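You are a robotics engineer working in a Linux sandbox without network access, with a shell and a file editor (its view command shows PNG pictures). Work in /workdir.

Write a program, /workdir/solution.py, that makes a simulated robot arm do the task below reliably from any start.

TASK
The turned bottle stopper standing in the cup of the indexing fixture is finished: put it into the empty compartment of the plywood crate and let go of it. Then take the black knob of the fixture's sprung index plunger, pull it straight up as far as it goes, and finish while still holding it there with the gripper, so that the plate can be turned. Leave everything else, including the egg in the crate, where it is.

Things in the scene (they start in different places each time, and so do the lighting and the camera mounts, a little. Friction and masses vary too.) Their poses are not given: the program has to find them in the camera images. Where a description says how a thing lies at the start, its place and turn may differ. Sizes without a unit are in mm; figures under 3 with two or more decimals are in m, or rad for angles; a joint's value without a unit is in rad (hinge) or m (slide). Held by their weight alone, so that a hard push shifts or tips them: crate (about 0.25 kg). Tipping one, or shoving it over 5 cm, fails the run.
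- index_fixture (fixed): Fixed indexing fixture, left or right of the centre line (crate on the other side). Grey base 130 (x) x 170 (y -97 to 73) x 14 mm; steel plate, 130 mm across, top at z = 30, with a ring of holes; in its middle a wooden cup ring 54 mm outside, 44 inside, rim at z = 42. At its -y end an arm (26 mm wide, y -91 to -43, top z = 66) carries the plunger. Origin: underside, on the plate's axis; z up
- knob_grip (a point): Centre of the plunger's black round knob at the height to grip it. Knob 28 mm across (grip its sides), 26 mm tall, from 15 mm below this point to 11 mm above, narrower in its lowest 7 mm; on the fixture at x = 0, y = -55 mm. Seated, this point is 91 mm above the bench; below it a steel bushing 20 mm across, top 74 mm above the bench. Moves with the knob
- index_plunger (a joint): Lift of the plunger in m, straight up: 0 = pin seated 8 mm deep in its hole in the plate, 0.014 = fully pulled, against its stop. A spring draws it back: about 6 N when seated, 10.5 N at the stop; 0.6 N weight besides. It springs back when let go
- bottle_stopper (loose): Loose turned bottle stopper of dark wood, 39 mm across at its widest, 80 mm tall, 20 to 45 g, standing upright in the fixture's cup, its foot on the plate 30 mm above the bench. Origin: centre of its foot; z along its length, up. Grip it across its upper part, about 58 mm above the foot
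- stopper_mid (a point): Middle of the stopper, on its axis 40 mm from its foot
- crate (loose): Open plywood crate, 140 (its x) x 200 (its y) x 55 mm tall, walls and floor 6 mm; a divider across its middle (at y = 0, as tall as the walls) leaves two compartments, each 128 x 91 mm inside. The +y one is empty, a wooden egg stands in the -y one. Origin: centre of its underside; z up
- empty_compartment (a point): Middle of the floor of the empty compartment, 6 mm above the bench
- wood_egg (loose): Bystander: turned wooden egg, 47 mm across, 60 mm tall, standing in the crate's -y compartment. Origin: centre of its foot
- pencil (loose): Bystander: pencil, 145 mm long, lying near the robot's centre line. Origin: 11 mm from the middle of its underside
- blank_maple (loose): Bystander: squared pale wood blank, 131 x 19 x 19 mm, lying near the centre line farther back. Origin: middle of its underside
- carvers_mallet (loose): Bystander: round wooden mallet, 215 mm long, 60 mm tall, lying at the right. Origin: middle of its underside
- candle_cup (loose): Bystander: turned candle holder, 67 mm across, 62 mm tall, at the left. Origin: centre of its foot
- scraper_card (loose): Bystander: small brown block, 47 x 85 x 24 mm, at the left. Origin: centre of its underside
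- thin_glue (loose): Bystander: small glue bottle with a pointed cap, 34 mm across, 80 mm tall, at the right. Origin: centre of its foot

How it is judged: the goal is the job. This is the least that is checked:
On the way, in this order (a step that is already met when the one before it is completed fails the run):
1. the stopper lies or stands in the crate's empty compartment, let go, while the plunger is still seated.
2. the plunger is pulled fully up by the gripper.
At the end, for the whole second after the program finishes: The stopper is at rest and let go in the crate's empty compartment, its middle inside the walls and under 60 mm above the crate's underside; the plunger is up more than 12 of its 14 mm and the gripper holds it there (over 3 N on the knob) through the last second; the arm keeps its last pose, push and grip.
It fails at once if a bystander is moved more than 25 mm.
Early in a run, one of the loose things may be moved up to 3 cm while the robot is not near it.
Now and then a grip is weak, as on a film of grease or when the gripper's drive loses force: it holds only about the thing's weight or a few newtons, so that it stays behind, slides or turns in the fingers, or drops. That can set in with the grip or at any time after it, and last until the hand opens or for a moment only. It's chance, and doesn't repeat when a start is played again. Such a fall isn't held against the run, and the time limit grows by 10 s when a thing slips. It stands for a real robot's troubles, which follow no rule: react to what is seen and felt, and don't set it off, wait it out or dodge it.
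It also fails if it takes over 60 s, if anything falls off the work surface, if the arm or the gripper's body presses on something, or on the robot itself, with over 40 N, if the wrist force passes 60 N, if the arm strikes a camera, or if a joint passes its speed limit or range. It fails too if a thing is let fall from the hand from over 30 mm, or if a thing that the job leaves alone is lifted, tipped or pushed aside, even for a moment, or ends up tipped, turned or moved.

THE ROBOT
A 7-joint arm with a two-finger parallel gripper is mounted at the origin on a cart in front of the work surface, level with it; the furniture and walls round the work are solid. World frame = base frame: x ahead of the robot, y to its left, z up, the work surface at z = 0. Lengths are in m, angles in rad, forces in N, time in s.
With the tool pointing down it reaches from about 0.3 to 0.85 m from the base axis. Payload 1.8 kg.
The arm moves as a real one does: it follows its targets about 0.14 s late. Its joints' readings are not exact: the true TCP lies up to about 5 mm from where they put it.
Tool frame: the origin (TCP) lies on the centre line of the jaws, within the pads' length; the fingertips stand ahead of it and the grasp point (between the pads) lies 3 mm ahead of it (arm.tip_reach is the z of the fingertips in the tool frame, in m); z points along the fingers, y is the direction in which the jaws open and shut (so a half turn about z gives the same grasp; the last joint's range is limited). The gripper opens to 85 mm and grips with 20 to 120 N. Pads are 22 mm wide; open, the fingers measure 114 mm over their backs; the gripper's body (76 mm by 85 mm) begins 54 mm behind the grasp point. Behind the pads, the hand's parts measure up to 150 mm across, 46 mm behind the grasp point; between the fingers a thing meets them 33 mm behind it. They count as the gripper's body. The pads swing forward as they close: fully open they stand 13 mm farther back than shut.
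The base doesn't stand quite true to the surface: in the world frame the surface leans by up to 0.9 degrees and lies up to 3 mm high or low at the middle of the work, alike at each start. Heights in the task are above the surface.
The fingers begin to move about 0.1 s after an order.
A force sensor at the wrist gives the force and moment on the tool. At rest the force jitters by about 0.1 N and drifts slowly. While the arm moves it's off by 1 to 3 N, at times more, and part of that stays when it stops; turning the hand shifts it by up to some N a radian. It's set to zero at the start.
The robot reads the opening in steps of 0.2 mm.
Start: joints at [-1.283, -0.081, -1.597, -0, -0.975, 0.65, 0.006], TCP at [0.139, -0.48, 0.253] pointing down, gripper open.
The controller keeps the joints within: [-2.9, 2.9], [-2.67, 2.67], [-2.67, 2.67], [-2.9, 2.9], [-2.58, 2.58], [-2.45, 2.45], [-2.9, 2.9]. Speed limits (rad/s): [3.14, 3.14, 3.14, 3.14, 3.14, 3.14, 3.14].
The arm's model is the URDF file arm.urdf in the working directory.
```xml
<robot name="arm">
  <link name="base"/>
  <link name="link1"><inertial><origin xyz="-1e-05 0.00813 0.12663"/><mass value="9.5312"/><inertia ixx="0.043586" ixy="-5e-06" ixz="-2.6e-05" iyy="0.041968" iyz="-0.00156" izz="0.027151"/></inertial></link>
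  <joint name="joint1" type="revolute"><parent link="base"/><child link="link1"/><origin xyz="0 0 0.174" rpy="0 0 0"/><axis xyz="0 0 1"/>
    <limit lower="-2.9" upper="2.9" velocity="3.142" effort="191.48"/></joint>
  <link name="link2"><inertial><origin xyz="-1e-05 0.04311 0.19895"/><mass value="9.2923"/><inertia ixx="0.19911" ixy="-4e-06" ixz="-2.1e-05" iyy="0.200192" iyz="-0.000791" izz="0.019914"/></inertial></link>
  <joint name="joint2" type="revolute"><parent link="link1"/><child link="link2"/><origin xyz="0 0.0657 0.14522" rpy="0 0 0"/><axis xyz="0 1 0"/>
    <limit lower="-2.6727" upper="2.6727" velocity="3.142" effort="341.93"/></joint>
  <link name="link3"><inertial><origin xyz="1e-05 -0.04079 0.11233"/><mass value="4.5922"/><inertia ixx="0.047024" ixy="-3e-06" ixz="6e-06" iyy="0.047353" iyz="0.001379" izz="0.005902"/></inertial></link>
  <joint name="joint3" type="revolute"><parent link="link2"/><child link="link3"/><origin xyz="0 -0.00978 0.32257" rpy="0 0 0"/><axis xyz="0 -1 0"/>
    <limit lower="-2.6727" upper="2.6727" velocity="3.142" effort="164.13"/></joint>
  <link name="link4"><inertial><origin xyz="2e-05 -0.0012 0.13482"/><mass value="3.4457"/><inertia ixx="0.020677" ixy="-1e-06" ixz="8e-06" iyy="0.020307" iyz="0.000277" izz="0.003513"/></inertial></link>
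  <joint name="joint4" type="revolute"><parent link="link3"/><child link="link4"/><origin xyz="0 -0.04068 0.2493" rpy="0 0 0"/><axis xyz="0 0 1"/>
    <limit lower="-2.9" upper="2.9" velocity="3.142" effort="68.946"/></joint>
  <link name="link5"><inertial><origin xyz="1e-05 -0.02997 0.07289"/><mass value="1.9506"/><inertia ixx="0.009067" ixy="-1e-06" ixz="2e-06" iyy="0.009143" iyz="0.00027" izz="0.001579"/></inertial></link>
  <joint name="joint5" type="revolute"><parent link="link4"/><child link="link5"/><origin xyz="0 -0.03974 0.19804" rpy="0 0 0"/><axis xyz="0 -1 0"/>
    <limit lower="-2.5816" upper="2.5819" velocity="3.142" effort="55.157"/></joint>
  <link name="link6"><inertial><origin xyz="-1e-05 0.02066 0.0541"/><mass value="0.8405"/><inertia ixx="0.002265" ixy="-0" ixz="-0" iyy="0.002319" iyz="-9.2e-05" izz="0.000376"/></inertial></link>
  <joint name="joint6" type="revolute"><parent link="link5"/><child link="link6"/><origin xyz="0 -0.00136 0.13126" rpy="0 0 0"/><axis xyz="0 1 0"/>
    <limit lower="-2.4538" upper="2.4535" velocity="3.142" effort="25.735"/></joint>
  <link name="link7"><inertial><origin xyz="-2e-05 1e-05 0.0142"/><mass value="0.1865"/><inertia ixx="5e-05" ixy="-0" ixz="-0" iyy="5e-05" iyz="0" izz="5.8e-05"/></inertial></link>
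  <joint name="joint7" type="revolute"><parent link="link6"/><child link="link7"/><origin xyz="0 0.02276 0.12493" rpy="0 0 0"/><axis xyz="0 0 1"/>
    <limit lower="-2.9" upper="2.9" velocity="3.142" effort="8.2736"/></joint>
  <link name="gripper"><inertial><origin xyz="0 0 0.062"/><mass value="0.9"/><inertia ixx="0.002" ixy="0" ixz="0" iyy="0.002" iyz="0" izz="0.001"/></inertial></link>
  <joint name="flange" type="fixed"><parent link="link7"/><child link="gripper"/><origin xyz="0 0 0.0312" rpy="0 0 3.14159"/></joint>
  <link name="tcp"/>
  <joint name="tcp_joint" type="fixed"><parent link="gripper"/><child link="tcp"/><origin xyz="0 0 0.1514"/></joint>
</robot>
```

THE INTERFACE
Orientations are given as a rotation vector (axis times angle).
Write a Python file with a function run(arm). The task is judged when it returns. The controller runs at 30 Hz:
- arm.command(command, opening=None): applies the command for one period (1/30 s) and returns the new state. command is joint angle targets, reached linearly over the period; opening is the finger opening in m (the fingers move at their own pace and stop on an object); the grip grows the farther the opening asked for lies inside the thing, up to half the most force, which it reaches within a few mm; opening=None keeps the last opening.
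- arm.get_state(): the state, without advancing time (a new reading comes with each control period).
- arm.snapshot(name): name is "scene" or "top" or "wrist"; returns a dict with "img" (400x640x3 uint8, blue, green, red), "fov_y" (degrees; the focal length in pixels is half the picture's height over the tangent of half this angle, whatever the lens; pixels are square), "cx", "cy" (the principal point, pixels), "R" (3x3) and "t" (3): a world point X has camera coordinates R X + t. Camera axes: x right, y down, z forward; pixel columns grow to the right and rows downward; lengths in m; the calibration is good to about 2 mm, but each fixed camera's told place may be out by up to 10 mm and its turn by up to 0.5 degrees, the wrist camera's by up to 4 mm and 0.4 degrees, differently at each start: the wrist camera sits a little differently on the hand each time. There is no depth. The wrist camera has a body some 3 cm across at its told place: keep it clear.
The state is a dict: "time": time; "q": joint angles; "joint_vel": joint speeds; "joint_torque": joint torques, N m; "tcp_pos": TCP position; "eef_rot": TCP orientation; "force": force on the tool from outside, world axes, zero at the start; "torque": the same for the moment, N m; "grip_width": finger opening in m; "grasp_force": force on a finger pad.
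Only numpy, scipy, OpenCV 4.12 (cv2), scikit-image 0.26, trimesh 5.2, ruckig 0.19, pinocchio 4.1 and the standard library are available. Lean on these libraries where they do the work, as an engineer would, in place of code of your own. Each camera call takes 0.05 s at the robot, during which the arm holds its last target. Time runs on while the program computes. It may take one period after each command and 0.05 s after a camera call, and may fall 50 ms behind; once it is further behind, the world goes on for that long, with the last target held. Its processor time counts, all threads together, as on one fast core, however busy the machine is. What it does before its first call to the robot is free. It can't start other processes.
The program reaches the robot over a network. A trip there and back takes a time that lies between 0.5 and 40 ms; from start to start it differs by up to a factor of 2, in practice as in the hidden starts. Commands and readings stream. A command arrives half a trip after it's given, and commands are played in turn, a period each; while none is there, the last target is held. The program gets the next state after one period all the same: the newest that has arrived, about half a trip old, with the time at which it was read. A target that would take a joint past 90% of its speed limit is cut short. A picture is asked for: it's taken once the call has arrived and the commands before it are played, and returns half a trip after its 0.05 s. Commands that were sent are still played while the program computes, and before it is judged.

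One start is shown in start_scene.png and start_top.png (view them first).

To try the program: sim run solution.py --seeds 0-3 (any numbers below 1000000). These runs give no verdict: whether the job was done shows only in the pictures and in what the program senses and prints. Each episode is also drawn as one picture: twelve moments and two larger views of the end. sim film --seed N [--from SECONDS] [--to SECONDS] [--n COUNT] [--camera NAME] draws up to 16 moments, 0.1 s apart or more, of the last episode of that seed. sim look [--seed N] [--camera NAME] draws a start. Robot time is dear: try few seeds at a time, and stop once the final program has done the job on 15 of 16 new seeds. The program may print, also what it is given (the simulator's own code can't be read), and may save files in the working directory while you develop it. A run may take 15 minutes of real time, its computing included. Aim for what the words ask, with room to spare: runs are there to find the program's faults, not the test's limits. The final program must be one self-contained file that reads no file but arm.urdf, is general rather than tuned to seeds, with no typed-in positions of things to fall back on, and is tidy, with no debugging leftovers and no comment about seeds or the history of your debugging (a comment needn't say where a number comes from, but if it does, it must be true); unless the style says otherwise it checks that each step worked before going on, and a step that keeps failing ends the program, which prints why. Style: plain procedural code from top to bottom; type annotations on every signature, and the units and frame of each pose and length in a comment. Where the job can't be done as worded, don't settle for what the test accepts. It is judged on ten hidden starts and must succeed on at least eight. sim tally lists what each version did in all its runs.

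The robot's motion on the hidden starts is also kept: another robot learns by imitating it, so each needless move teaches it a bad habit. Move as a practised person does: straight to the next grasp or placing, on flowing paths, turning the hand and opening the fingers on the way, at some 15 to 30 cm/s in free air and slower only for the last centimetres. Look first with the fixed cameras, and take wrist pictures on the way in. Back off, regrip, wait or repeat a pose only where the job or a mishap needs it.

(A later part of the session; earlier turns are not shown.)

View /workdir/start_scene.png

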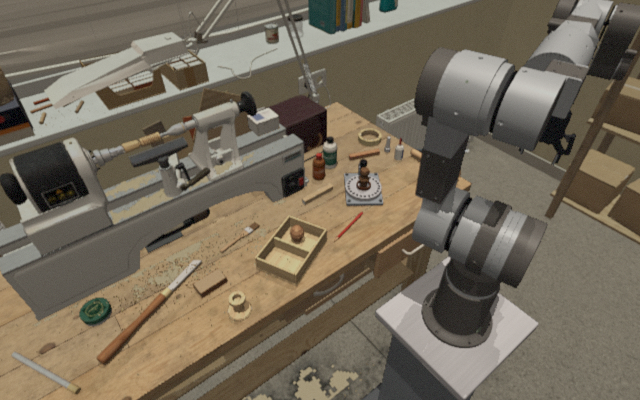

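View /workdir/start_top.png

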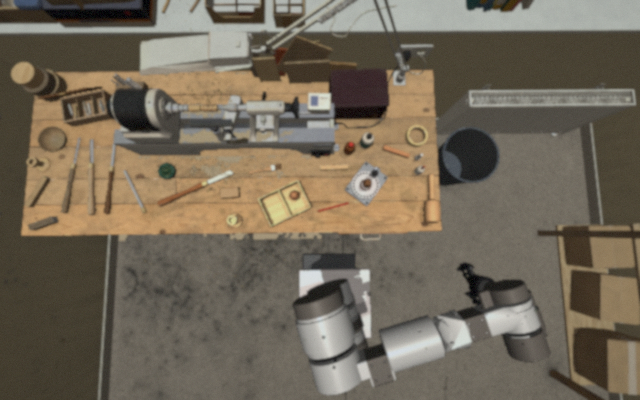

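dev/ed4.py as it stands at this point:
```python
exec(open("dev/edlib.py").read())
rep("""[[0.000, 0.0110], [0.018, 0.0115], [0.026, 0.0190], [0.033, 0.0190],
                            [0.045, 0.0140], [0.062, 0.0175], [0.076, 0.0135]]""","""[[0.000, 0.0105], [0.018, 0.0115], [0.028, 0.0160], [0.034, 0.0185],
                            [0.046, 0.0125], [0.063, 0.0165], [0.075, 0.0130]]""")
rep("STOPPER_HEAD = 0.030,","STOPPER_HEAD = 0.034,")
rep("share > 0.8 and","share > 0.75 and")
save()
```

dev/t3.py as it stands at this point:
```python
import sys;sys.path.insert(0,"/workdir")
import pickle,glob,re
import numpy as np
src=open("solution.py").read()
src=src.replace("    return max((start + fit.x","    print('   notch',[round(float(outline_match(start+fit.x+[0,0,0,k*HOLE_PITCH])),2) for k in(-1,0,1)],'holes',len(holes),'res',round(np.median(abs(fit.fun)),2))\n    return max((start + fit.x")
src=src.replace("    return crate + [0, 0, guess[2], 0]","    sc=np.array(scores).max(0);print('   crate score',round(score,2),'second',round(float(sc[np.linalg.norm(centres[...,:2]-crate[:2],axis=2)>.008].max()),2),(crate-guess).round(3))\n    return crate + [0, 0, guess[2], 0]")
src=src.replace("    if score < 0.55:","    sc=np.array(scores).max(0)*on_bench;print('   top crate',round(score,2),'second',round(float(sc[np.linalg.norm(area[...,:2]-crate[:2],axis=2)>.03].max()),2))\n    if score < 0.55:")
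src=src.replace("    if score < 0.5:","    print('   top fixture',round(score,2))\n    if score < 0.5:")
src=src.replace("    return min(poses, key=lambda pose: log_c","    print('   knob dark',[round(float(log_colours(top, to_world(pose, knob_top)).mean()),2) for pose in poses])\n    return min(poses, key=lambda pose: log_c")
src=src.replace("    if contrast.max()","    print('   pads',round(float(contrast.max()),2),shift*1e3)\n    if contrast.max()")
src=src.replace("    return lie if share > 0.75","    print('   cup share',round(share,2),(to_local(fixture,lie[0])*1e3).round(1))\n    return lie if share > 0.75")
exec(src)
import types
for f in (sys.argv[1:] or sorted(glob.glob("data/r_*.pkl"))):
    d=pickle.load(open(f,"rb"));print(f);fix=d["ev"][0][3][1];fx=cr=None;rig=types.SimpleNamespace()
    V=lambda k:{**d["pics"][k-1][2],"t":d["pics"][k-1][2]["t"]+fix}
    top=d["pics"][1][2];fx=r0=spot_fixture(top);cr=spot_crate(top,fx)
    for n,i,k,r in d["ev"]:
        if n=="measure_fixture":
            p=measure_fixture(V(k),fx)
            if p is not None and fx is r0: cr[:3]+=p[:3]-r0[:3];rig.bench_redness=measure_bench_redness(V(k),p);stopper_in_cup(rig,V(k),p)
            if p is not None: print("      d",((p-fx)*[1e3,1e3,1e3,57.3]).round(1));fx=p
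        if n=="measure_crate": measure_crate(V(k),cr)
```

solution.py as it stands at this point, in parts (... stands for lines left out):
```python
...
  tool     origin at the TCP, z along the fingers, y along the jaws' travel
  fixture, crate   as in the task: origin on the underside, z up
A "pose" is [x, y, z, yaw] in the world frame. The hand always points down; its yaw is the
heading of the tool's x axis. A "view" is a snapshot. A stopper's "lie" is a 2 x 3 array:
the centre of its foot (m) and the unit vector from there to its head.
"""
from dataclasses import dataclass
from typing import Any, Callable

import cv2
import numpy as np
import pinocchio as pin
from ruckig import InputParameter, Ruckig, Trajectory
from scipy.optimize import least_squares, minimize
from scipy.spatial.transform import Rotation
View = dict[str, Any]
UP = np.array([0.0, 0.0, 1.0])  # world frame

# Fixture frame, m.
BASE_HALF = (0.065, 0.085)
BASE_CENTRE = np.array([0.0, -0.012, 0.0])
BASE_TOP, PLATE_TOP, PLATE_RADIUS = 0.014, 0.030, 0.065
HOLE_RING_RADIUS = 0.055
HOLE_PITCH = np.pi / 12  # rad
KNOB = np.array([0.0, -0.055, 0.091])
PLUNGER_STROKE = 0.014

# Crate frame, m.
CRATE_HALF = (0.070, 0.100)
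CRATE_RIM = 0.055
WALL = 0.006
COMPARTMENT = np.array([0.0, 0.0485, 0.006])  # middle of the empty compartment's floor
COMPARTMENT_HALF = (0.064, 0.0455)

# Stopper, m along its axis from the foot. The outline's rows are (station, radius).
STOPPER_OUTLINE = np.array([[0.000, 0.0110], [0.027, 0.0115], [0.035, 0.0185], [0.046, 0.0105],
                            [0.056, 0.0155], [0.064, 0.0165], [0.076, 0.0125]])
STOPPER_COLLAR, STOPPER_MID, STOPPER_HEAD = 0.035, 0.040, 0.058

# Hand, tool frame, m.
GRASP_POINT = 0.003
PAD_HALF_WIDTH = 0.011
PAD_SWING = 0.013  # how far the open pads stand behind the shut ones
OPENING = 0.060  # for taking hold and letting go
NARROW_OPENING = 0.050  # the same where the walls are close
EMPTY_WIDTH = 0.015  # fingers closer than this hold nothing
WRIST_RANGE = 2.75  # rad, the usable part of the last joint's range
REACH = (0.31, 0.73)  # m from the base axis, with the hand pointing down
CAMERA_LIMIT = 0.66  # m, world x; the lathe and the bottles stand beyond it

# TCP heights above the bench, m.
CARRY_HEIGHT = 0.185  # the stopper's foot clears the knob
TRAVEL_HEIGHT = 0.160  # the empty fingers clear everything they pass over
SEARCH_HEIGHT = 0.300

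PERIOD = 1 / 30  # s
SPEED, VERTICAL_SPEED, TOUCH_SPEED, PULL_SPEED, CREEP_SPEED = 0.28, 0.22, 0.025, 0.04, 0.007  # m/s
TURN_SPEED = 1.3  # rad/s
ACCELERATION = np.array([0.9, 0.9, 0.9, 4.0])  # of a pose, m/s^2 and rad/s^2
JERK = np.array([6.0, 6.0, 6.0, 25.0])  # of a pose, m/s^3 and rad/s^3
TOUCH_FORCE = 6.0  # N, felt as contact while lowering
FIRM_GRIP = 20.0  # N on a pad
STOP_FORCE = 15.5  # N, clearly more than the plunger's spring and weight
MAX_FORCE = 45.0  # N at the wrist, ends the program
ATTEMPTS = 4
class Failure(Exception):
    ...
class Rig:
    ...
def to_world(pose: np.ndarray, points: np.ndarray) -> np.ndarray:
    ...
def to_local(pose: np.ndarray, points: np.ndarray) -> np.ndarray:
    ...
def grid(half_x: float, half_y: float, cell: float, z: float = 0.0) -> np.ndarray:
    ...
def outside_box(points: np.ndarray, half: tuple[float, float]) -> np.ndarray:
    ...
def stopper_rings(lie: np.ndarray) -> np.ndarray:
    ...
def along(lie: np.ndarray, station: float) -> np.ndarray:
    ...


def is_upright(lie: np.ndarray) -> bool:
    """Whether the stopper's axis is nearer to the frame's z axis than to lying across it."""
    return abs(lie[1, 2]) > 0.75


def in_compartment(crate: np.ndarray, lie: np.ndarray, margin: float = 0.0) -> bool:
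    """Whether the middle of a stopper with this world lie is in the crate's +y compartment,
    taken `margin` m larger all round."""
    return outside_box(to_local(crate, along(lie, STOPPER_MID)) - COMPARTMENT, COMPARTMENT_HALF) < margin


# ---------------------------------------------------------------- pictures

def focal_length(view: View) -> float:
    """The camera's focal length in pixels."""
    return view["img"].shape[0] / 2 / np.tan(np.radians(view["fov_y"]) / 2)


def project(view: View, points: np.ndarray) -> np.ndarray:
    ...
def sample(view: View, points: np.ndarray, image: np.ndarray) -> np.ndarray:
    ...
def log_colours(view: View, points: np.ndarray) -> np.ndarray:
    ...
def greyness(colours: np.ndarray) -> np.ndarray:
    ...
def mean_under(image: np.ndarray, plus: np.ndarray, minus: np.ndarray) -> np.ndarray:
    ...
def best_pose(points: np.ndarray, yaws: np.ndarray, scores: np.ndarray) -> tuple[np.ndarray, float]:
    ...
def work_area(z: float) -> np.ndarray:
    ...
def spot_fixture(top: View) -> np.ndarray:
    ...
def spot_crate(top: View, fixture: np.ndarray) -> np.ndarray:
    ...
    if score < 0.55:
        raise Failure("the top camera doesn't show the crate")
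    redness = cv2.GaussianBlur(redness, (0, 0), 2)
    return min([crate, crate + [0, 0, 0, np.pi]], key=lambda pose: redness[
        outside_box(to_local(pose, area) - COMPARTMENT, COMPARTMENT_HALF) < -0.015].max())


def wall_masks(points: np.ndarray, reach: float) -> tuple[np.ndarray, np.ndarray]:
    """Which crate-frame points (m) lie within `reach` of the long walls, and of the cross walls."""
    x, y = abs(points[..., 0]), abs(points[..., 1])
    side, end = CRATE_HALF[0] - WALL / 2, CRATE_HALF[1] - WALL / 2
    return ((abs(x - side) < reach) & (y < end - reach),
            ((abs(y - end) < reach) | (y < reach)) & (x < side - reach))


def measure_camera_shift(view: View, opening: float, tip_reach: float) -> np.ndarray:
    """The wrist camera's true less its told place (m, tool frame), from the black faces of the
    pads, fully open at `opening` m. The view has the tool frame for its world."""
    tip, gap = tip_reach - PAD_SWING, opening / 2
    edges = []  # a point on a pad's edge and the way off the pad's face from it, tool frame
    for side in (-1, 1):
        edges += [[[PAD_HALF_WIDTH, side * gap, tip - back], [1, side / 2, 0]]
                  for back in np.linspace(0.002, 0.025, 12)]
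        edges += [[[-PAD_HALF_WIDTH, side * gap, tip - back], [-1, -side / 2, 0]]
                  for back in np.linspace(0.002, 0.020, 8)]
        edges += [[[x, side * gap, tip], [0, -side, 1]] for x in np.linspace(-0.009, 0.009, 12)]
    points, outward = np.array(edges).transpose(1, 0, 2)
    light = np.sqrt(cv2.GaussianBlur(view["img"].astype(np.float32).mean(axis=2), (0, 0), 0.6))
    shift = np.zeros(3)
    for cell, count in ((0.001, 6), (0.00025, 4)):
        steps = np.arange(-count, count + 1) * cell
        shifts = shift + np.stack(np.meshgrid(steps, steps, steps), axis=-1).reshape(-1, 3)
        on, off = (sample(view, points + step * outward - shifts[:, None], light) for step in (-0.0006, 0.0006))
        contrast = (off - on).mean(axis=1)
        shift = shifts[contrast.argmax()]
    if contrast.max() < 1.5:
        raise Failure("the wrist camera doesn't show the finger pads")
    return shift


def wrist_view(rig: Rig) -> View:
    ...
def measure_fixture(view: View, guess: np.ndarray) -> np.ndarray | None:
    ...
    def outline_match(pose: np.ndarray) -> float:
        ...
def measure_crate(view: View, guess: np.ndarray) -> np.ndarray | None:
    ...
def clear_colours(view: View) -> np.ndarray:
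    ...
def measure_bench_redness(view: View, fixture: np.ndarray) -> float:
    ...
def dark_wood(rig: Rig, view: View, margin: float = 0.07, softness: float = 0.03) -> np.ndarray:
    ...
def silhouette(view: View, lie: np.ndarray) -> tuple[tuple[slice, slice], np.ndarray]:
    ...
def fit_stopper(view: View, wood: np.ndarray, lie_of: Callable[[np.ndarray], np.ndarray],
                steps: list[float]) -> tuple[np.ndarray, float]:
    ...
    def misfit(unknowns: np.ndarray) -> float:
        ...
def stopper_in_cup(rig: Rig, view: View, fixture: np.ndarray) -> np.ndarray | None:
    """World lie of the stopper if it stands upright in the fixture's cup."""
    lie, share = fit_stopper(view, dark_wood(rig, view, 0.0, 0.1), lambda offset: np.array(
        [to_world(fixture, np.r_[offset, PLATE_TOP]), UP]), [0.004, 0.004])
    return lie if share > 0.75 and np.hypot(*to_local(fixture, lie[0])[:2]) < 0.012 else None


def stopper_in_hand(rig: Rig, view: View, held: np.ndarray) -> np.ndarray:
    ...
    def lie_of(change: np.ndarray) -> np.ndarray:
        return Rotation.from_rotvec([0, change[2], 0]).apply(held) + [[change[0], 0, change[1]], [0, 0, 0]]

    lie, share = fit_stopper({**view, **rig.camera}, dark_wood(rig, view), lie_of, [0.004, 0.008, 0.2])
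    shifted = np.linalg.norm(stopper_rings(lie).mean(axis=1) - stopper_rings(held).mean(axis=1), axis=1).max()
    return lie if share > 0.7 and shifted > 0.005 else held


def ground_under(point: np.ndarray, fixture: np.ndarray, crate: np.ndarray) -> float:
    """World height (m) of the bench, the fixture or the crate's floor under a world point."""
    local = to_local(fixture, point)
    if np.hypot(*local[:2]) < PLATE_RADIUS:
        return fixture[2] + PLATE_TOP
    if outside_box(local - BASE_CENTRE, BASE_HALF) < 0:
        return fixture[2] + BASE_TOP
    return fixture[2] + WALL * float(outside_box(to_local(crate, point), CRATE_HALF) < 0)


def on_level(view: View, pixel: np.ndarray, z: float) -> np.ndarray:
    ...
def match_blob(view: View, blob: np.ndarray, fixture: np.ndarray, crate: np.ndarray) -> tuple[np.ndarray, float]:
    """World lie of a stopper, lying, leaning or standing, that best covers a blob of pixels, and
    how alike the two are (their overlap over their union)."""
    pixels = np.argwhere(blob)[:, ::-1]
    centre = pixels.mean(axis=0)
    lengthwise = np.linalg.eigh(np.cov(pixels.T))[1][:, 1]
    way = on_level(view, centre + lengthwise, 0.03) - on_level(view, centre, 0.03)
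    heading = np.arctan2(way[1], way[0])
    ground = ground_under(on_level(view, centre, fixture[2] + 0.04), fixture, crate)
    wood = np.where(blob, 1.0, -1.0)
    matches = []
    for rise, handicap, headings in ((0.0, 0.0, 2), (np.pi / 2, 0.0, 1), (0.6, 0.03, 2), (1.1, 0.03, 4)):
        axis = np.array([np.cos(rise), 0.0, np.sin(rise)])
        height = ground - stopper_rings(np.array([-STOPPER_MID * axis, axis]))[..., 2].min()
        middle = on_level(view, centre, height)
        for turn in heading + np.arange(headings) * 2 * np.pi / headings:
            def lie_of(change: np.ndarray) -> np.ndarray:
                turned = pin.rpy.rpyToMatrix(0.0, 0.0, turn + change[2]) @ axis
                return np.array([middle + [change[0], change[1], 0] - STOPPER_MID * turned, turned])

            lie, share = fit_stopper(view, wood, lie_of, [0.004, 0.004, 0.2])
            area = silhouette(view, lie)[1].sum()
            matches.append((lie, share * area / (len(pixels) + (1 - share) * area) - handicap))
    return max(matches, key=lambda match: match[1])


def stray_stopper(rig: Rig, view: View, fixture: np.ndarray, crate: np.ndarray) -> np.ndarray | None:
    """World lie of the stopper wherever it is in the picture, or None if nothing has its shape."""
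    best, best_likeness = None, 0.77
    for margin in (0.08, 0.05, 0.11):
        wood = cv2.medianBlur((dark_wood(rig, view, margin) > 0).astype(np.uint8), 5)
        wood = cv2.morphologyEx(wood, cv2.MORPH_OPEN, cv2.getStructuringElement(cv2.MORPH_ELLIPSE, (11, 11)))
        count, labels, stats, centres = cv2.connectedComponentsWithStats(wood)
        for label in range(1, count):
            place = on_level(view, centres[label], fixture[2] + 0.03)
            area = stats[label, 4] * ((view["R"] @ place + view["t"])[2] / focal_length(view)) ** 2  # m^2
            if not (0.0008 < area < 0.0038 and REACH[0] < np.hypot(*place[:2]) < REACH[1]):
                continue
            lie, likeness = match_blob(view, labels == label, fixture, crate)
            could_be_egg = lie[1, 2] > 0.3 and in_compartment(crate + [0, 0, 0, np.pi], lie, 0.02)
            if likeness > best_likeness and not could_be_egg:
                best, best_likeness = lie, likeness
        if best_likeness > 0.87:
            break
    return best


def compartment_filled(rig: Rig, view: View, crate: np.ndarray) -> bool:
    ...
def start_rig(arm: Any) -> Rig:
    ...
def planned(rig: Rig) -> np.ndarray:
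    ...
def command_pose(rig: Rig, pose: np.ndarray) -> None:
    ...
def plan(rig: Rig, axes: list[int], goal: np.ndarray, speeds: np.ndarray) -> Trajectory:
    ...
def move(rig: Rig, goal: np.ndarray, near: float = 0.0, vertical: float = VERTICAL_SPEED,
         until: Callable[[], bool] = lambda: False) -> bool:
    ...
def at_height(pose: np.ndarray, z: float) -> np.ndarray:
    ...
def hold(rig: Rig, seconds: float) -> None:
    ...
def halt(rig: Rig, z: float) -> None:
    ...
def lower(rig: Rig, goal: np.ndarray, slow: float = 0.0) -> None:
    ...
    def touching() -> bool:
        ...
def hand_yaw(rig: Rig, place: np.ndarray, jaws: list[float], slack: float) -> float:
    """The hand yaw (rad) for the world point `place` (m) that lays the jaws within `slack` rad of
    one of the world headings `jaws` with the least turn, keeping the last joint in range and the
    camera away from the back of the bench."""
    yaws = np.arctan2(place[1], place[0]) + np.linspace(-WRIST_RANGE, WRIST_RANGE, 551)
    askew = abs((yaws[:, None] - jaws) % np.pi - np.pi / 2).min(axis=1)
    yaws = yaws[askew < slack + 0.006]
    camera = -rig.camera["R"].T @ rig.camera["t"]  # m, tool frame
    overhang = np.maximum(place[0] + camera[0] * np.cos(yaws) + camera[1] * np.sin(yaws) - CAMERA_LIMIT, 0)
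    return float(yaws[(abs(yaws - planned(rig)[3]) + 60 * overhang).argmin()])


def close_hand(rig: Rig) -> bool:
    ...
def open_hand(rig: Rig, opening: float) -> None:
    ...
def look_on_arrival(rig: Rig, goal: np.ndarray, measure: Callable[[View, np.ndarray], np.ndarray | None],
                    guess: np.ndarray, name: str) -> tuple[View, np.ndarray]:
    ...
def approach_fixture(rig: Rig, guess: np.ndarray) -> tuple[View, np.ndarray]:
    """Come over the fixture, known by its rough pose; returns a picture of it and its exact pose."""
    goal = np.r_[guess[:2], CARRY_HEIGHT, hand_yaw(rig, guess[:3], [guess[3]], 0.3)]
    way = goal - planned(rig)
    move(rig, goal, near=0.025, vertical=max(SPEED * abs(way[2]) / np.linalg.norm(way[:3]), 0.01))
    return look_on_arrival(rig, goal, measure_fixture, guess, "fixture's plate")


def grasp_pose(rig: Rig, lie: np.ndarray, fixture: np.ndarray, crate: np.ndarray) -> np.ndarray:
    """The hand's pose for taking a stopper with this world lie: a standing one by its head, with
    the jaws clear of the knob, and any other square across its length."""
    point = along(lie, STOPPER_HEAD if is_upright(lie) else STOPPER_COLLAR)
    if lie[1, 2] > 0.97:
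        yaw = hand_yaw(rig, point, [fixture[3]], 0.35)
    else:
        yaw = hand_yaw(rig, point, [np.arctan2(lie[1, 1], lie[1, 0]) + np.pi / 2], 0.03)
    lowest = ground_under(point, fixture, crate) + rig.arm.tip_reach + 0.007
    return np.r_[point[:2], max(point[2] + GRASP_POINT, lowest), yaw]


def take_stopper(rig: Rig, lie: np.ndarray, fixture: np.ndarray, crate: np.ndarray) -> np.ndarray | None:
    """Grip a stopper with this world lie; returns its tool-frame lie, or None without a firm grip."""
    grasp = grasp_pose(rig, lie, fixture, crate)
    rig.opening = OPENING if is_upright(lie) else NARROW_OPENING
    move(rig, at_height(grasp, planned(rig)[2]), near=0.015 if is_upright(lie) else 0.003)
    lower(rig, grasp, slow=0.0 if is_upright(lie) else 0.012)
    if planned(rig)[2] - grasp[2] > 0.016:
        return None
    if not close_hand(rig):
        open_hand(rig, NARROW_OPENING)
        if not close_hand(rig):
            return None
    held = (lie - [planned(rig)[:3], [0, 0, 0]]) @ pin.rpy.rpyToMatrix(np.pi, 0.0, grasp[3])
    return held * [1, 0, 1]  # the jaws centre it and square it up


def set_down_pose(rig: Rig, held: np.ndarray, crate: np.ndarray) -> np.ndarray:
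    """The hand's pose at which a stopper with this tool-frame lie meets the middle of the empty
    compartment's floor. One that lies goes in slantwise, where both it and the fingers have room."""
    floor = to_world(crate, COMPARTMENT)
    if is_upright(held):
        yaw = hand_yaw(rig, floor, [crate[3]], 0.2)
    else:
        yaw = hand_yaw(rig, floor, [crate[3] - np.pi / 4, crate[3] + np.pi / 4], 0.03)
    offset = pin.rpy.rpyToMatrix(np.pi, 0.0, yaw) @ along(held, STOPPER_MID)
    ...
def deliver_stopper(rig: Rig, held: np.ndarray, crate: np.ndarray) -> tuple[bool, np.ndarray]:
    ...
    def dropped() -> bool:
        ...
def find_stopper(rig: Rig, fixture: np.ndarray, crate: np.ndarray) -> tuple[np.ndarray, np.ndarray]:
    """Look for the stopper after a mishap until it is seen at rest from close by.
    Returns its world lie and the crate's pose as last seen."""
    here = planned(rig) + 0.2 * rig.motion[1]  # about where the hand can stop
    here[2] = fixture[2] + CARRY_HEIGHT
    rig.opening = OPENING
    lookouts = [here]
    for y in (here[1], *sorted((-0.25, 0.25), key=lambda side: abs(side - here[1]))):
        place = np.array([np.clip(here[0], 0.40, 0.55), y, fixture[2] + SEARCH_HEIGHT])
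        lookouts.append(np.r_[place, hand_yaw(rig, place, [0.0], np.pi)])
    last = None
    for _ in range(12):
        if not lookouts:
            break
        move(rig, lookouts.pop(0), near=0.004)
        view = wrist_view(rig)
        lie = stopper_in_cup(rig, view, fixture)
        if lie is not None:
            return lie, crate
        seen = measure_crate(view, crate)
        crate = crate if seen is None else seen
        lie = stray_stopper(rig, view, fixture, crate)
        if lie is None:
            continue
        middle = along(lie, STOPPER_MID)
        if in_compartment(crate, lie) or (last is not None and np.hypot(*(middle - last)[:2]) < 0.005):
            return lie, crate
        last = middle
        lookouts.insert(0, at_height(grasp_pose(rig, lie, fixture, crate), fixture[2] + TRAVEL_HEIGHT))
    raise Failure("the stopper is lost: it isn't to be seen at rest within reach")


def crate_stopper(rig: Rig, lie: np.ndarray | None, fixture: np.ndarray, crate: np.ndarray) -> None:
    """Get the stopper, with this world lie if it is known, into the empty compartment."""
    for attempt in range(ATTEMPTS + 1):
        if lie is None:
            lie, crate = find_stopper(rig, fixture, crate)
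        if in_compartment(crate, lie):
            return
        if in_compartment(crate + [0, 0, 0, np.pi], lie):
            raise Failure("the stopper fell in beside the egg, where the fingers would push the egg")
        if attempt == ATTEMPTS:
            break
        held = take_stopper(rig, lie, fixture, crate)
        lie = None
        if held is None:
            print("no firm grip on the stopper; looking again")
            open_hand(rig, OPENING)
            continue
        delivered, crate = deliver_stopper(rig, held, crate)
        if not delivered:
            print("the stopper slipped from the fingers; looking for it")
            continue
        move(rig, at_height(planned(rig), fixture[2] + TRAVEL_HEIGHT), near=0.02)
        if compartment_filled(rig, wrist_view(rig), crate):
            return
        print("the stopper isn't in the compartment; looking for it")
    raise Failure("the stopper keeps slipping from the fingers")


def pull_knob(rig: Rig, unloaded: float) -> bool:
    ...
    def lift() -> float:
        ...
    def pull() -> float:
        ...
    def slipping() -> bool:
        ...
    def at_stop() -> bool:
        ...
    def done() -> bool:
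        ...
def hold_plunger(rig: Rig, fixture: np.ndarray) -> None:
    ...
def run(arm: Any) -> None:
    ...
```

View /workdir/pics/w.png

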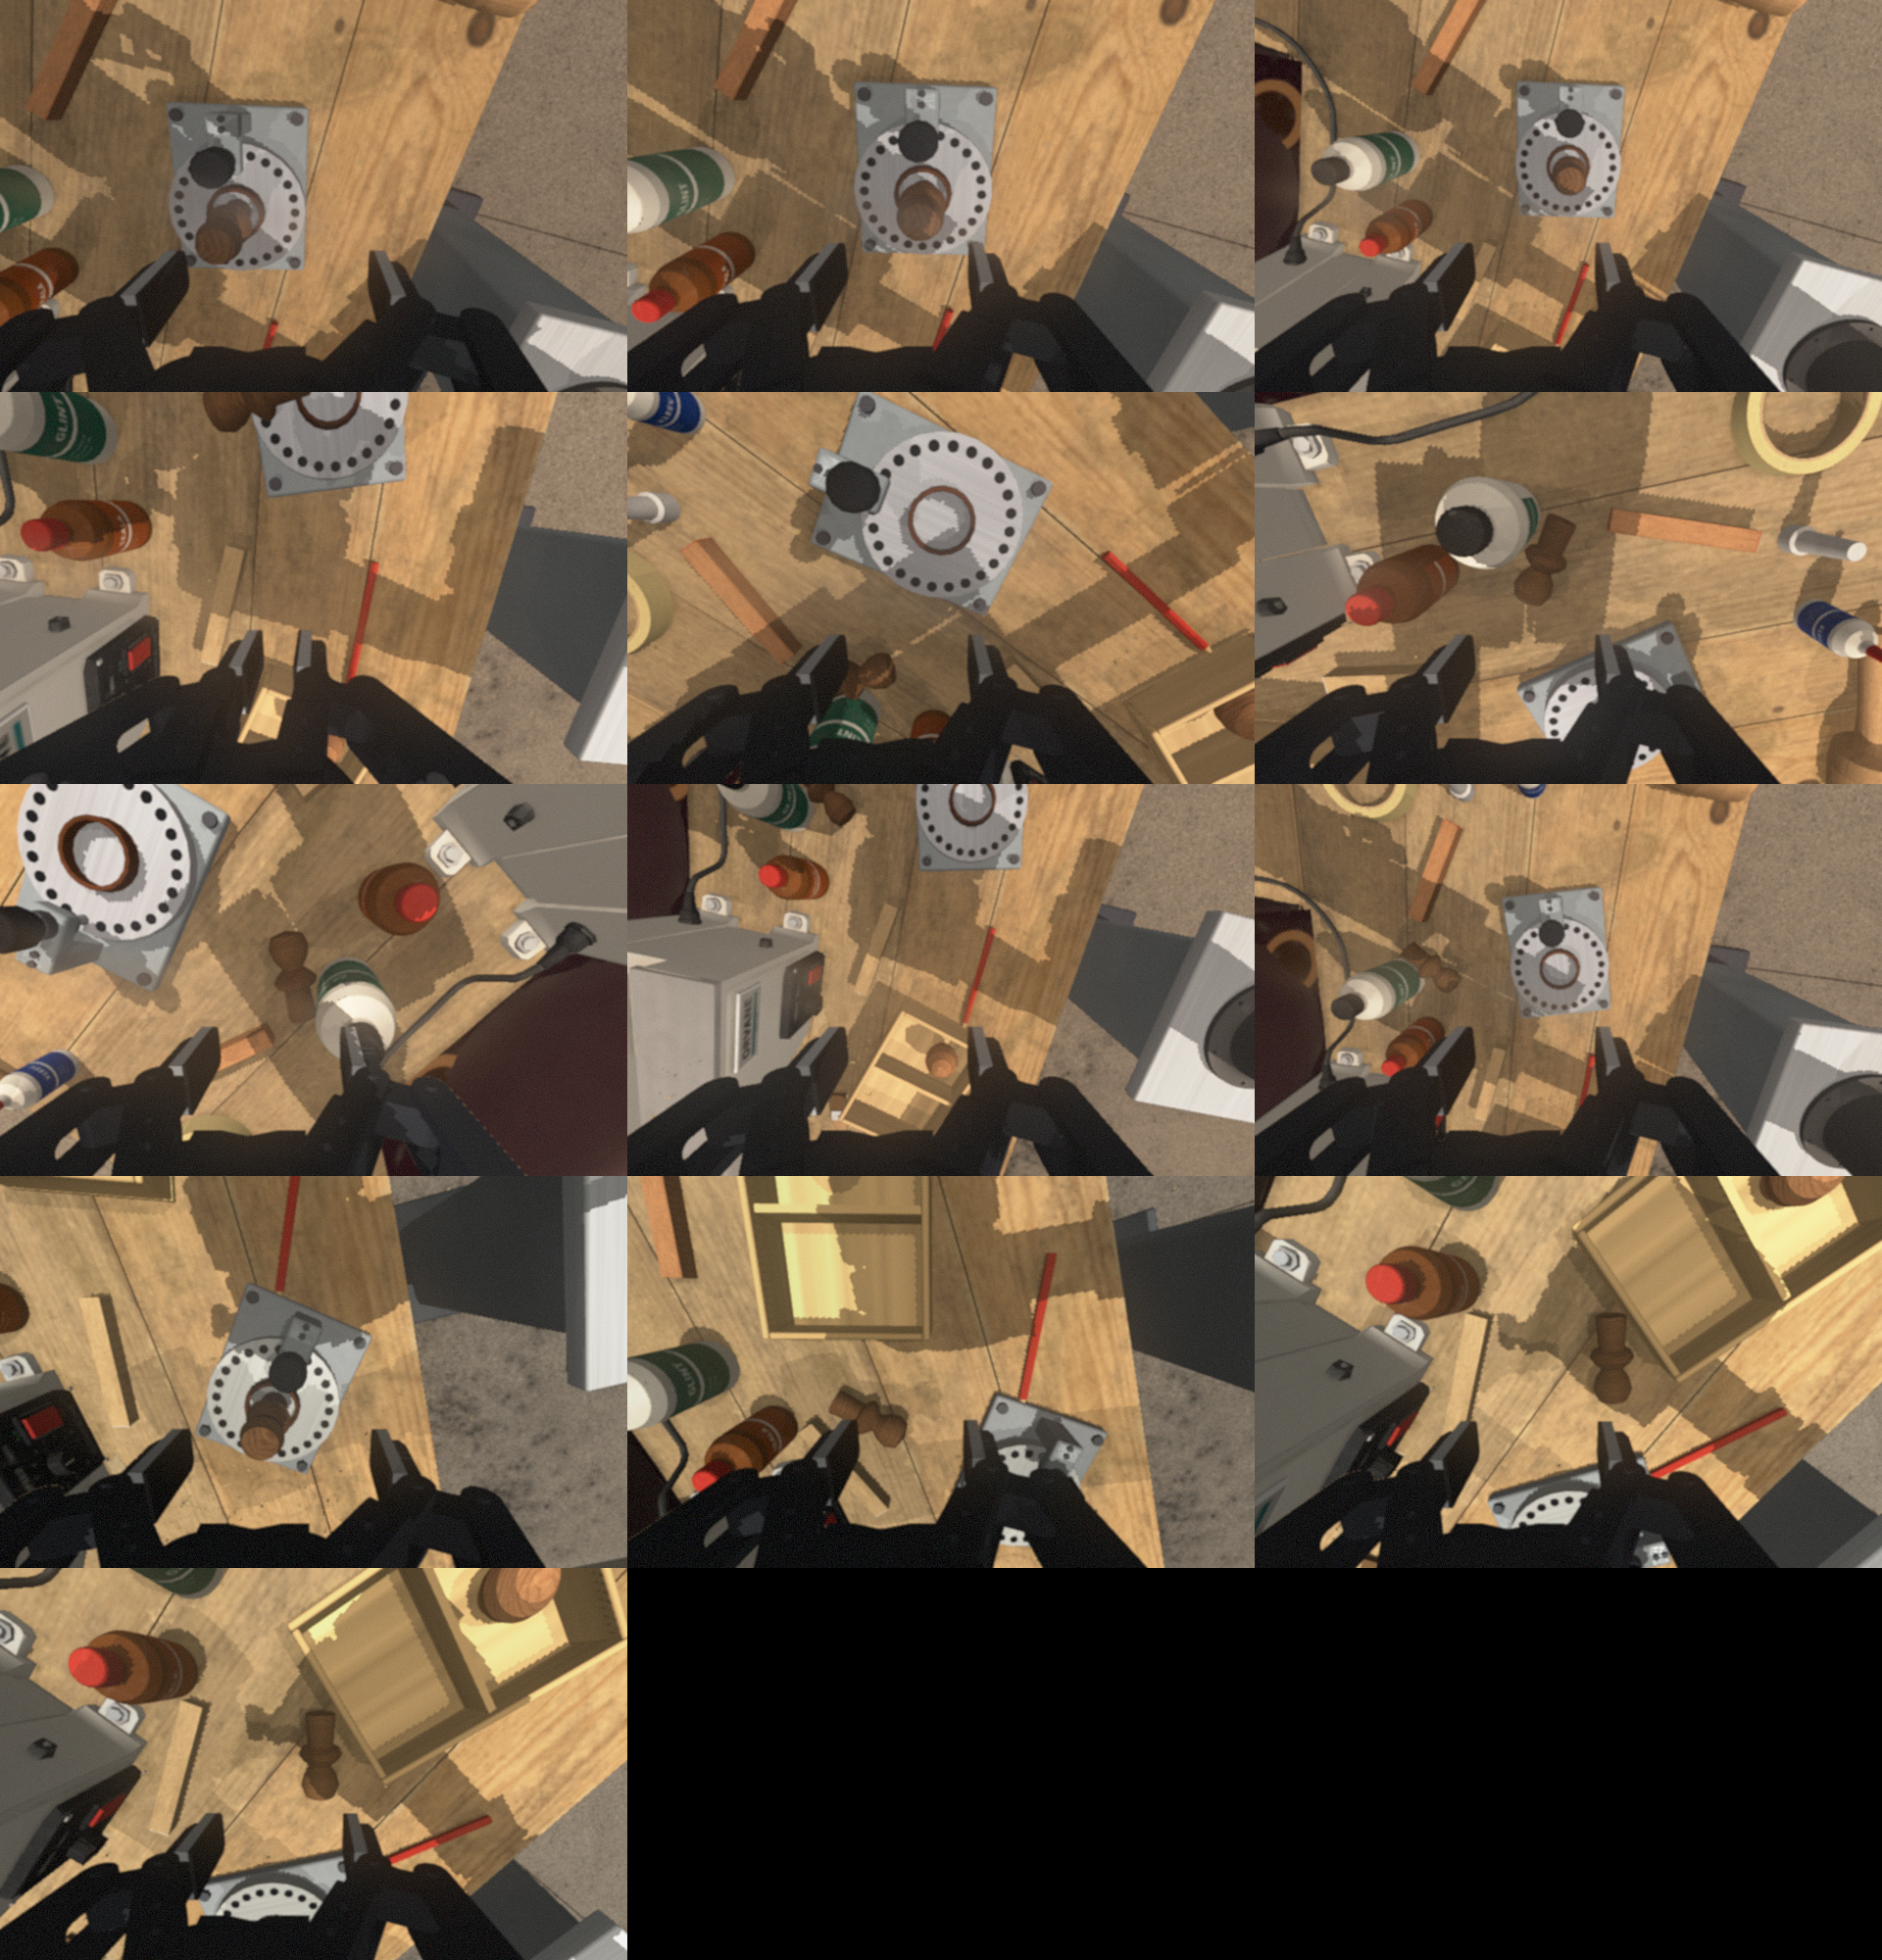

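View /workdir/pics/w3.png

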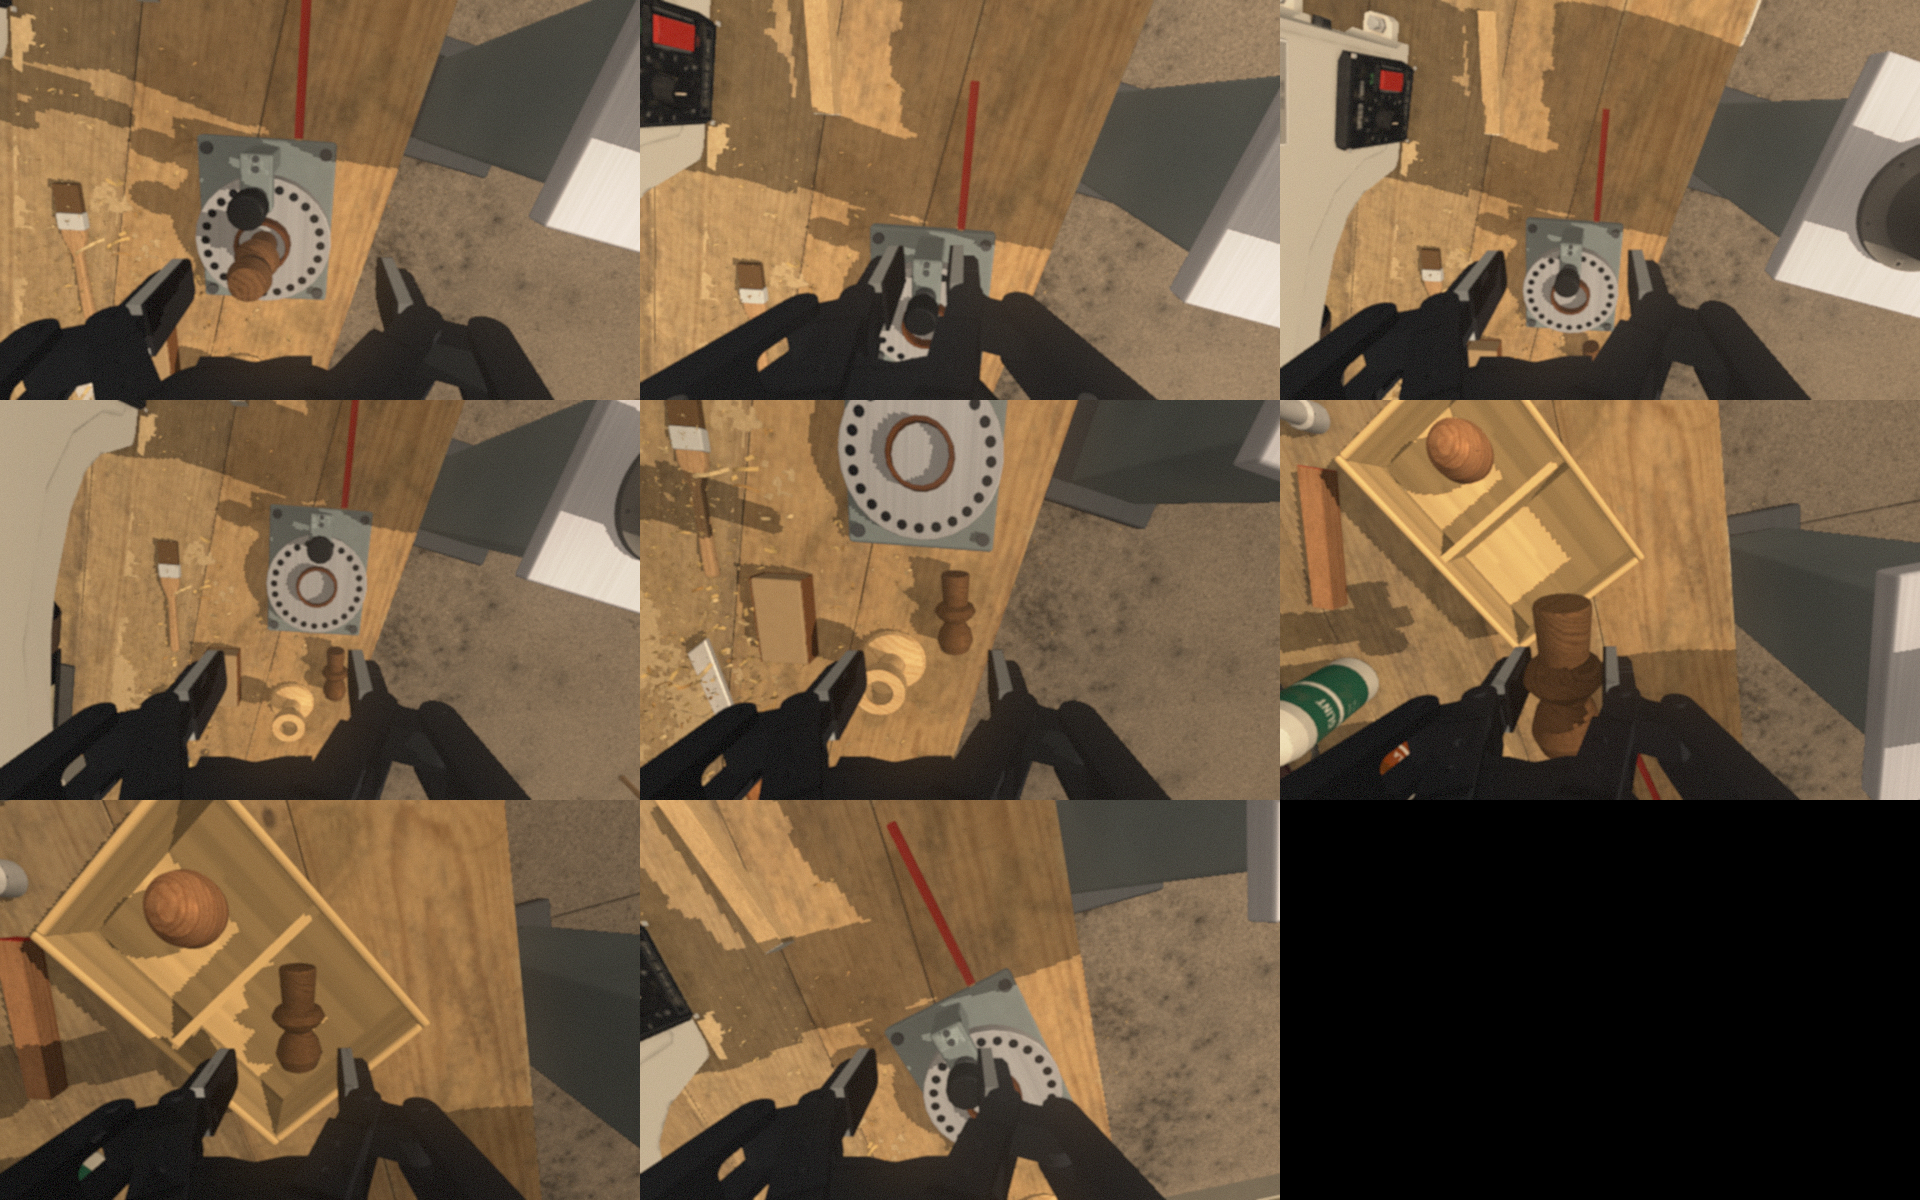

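```bash
cd /workdir; cat > dev/ed7.py <<'E'
exec(open("dev/edlib.py").read())
rep("dark_wood(rig, view, 0.0, 0.1)","dark_wood(rig, view, -0.11, 0.2)")
rep("KNOB = np.array([0.0, -0.055, 0.091])\n","""ARM_CENTRE, ARM_HALF, ARM_TOP = np.array([0.0, -0.067, 0.0]), (0.013, 0.024), 0.066
KNOB, KNOB_RADIUS, KNOB_TOP = np.array([0.0, -0.055, 0.091]), 0.014, 0.102
""")
rep("STOPPER_COLLAR, STOPPER_MID, STOPPER_HEAD = 0.035,","STOPPER_SHANK, STOPPER_COLLAR, STOPPER_MID, STOPPER_HEAD = 0.014, 0.035,")
rep("EMPTY_WIDTH = 0.015","EMPTY_WIDTH = 0.018")
rep("CAMERA_LIMIT = 0.66  # m, world x; the lathe and the bottles stand beyond it","BACK_LIMIT = 0.66  # m, world x; the lathe and the bottles stand beyond it")
rep("- CAMERA_LIMIT","- BACK_LIMIT")
rep("PAD_SWING = 0.013  # how far the open pads stand behind the shut ones\n","""PAD_SWING = 0.013  # how far the open pads stand behind the shut ones
# A finger's parts, with some room: half width, reach out from the pad's face, distance behind the tip.
FINGER_PARTS = ((0.014, 0.012, 0.000), (0.016, 0.019, 0.018), (0.021, 0.036, 0.043))
""")
fn("ground_under","")
rep('''# ---------------------------------------------------------------- pictures''','''def ground_under(points: np.ndarray, fixture: np.ndarray, crate: np.ndarray) -> np.ndarray:
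    """World height (m) of the plate, the base, the crate's floor or the bench under world points."""
    local = to_local(fixture, points)
    return fixture[2] + np.select([np.linalg.norm(local[..., :2], axis=-1) < PLATE_RADIUS,
                                   outside_box(local - BASE_CENTRE, BASE_HALF) < 0,
                                   outside_box(to_local(crate, points), CRATE_HALF) < 0],
                                  [PLATE_TOP, BASE_TOP, WALL])


def skyline(points: np.ndarray, fixture: np.ndarray, crate: np.ndarray) -> np.ndarray:
    """Like ground_under, but with the knob, the plunger's arm and the crate's walls as well."""
    local = to_local(fixture, points)
    raised = np.select([np.linalg.norm((local - KNOB)[..., :2], axis=-1) < KNOB_RADIUS,
                        outside_box(local - ARM_CENTRE, ARM_HALF) < 0,
                        np.logical_or(*wall_masks(to_local(crate, points), WALL / 2))],
                       [KNOB_TOP, ARM_TOP, CRATE_RIM])
    return np.maximum(fixture[2] + raised, ground_under(points, fixture, crate))


def wall_masks(points: np.ndarray, reach: float) -> tuple[np.ndarray, np.ndarray]:
    """Which crate-frame points (m) lie within `reach` of the long walls, and of the cross walls."""
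    x, y = abs(points[..., 0]), abs(points[..., 1])
    side, end = CRATE_HALF[0] - WALL / 2, CRATE_HALF[1] - WALL / 2
    return ((abs(x - side) < reach) & (y < end + reach),
            ((abs(y - end) < reach) | (y < reach)) & (x < side - reach))


# ---------------------------------------------------------------- pictures''')
i=s.rindex("def wall_masks");j=s.index("def measure_camera_shift");s=s[:i]+s[j:]
fn("grasp_pose",'''
def grasp_pose(rig: Rig, lie: np.ndarray, fixture: np.ndarray, crate: np.ndarray) -> np.ndarray:
    """The hand's pose for taking a stopper with this world lie: a standing one by its head, with
    the jaws clear of the knob, and a fallen one across its length where the fingers have room."""
    if is_standing(lie):
        point = along(lie, STOPPER_HEAD)
        return np.r_[point + GRASP_POINT * UP, hand_yaw(rig, point, [fixture[3]], 0.35)]
    across = np.arctan2(lie[1, 1], lie[1, 0]) + np.pi / 2
    stations = [STOPPER_HEAD] if is_upright(lie) else [STOPPER_COLLAR, STOPPER_HEAD, STOPPER_SHANK]
    for skew, station in product((0.0, -0.3, 0.3, -0.6, 0.6), stations):
        point = along(lie, station)
        pose = np.r_[point + GRASP_POINT * UP, hand_yaw(rig, point, [across + skew], 0.0)]
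        for half_width, reach, behind in FINGER_PARTS:
            part = grid(half_width, reach / 2, 0.002) + [0, (NARROW_OPENING + reach) / 2, 0]
            below = skyline(to_world(pose, np.array([part, -part])), fixture, crate).max()
            pose[2] = max(pose[2], below + 0.006 + rig.arm.tip_reach - behind)
        if pose[2] - rig.arm.tip_reach < point[2] - 0.004:
            return pose
    raise Failure("the stopper has fallen where the fingers have no room beside it")
''')
rep("from typing import","from itertools import product\nfrom typing import")
rep('''def in_compartment(''','''def is_standing(lie: np.ndarray) -> bool:
    """Whether a stopper with this world lie stands straight on its foot."""
    return lie[1, 2] > 0.97


def in_compartment(''')
fn("take_stopper",'''
def take_stopper(rig: Rig, lie: np.ndarray, fixture: np.ndarray, crate: np.ndarray) -> np.ndarray | None:
    """Grip a stopper with this world lie; returns its tool-frame lie, or None without a firm grip."""
    grasp = grasp_pose(rig, lie, fixture, crate)
    if is_standing(lie):
        rig.opening = OPENING
        move(rig, at_height(grasp, planned(rig)[2]), near=0.02)
        lower(rig, grasp)
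    else:  # other things may stand close to where it fell
        rig.opening = NARROW_OPENING
        move(rig, at_height(grasp, planned(rig)[2]), near=0.003)
        lower(rig, grasp, slow=0.06)
    if planned(rig)[2] - grasp[2] > 0.010:
        return None
    if not close_hand(rig):
        open_hand(rig, NARROW_OPENING)
        if not close_hand(rig):
            return None
    return (lie - [planned(rig)[:3], [0, 0, 0]]) @ pin.rpy.rpyToMatrix(np.pi, 0.0, grasp[3])
''')
rep('''    here = planned(rig) + 0.2 * rig.motion[1]  # about where the hand can stop
    here[2] = fixture[2] + CARRY_HEIGHT
''','''    here = np.r_[rig.state["tcp_pos"][:2], fixture[2] + LOOK_HEIGHT, planned(rig)[3]]
''')
rep("SEARCH_HEIGHT = 0.300","LOOK_HEIGHT, SEARCH_HEIGHT = 0.210, 0.300  # for a lost stopper, at first and then farther afield")
rep('''        if in_compartment(crate, lie) or (last is not None and np.hypot(*(middle - last)[:2]) < 0.005):
            return lie, crate
        last = middle
        lookouts.insert(0, at_height(grasp_pose(rig, lie, fixture, crate), fixture[2] + TRAVEL_HEIGHT))
''','''        if in_compartment(crate, lie) or (last is not None and np.hypot(*(middle - last)[:2]) < 0.005):
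            return lie, crate
        if middle[0] > BACK_LIMIT - 0.02:
            raise Failure("the stopper has rolled to the back of the bench, where the hand has no room")
        last = middle
        slack = np.pi if is_standing(lie) else 0.3
        yaw = hand_yaw(rig, middle, [np.arctan2(lie[1, 1], lie[1, 0]) + np.pi / 2], slack)
        lookouts.insert(0, np.r_[middle[:2], fixture[2] + CARRY_HEIGHT, yaw])
''')
save()
E
python3 dev/ed7.py; python3 dev/t3.py | grep cup; cat > dev/t8.py <<'E'
import sys;sys.path.insert(0,"/workdir")
import pickle,glob,types,time
from solution import *
np.set_printoptions(precision=3,suppress=True)
for f in sorted(glob.glob("data/r_*.pkl")):
    d=pickle.load(open(f,"rb"));fix=d["ev"][0][3][1]
    E=lambda n:[e for e in d["ev"] if e[0]==n and e[3] is not None]
    fx=E("measure_fixture")[0][3];cr=(E("measure_crate") or E("spot_crate"))[0][3]
    rig=types.SimpleNamespace(bench_redness=E("measure_bench_redness")[0][3],camera=d["ev"][0][3][0],motion=np.array([[0,0,0,-1.5]]),arm=types.SimpleNamespace(tip_reach=.022))
    print(f,[int(stopper_in_cup(rig,{**v,"t":v["t"]+fix},fx) is not None) for _,_,v in d["pics"][2:]])
    for e in E("stray_stopper")[-1:]:
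        try: g=grasp_pose(rig,e[3],fx,cr);print("   ",g,(g[:3]-e[3][0])@e[3][1],g[3]-np.arctan2(e[3][1,1],e[3][1,0]))
        except Failure as x: print(x)
E
python3 dev/t8.py
```

```text
   cup share 0.99 [-0.3  1.6 30. ]
   cup share 1.0 [-0.7 -0.1 30. ]
   cup share 0.99 [-1.6  0.3 30. ]
   cup share 0.99 [ 1.2  0.9 30. ]
   cup share 1.0 [ 0.4  0.8 30. ]
   cup share 0.99 [ 0.  -1.6 30. ]
   cup share 1.0 [-1.8 -0.7 30. ]
   cup share 0.99 [ 0.9  0.5 30. ]
   cup share 1.0 [ 0.8  1.9 30. ]
   cup share 1.0 [ 0.7  0.4 30. ]
   cup share 0.96 [-2.3  1.3 30. ]
   cup share 0.99 [-1.1  0.5 30. ]
   cup share 0.99 [-0.6  1.4 30. ]
   cup share 1.0 [-1.2  0.  30. ]
data/r_21524990.pkl [1, 0, 0, 0]
data/r_21525038.pkl [1, 0, 0, 0]
data/r_21525068.pkl [0, 1, 0, 0, 0]
data/r_21525730.pkl [1, 0, 0, 0]
data/r_21537240.pkl [1, 1, 1, 1, 0]
data/r_21537969.pkl [1, 0, 0, 0]
data/r_21538024.pkl [1, 0, 0, 0]
data/r_21538404.pkl [1, 0, 0, 0]
data/r_21553925.pkl [1, 0, 0, 0, 0, 0, 0]
    [ 0.409 -0.106  0.03  -2.853] 0.03499999999999998 -3.136876718395031
data/r_21554932.pkl [1, 0, 0, 0, 0, 0]
    [ 0.404 -0.089  0.029  0.053] 0.034999999999999976 3.1432921652645787
data/r_21580737.pkl [1, 1, 1, 0, 0, 0, 0, 0, 0]
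    [ 0.702 -0.176  0.03  -0.606] 0.034999999999999955 -3.142916114926294
data/r_21584835.pkl [1, 0, 1, 0]
data/r_21588003.pkl [1, 0, 0, 0]
    [ 0.547 -0.08   0.03  -1.186] 0.05799999999999999 -3.439831940876171
data/r_21590451.pkl [1, 0, 0, 0, 0, 0, 0, 0]
    [ 0.368  0.364  0.029 -1.29 ] 0.035000000000000024 -3.144505950648428
```

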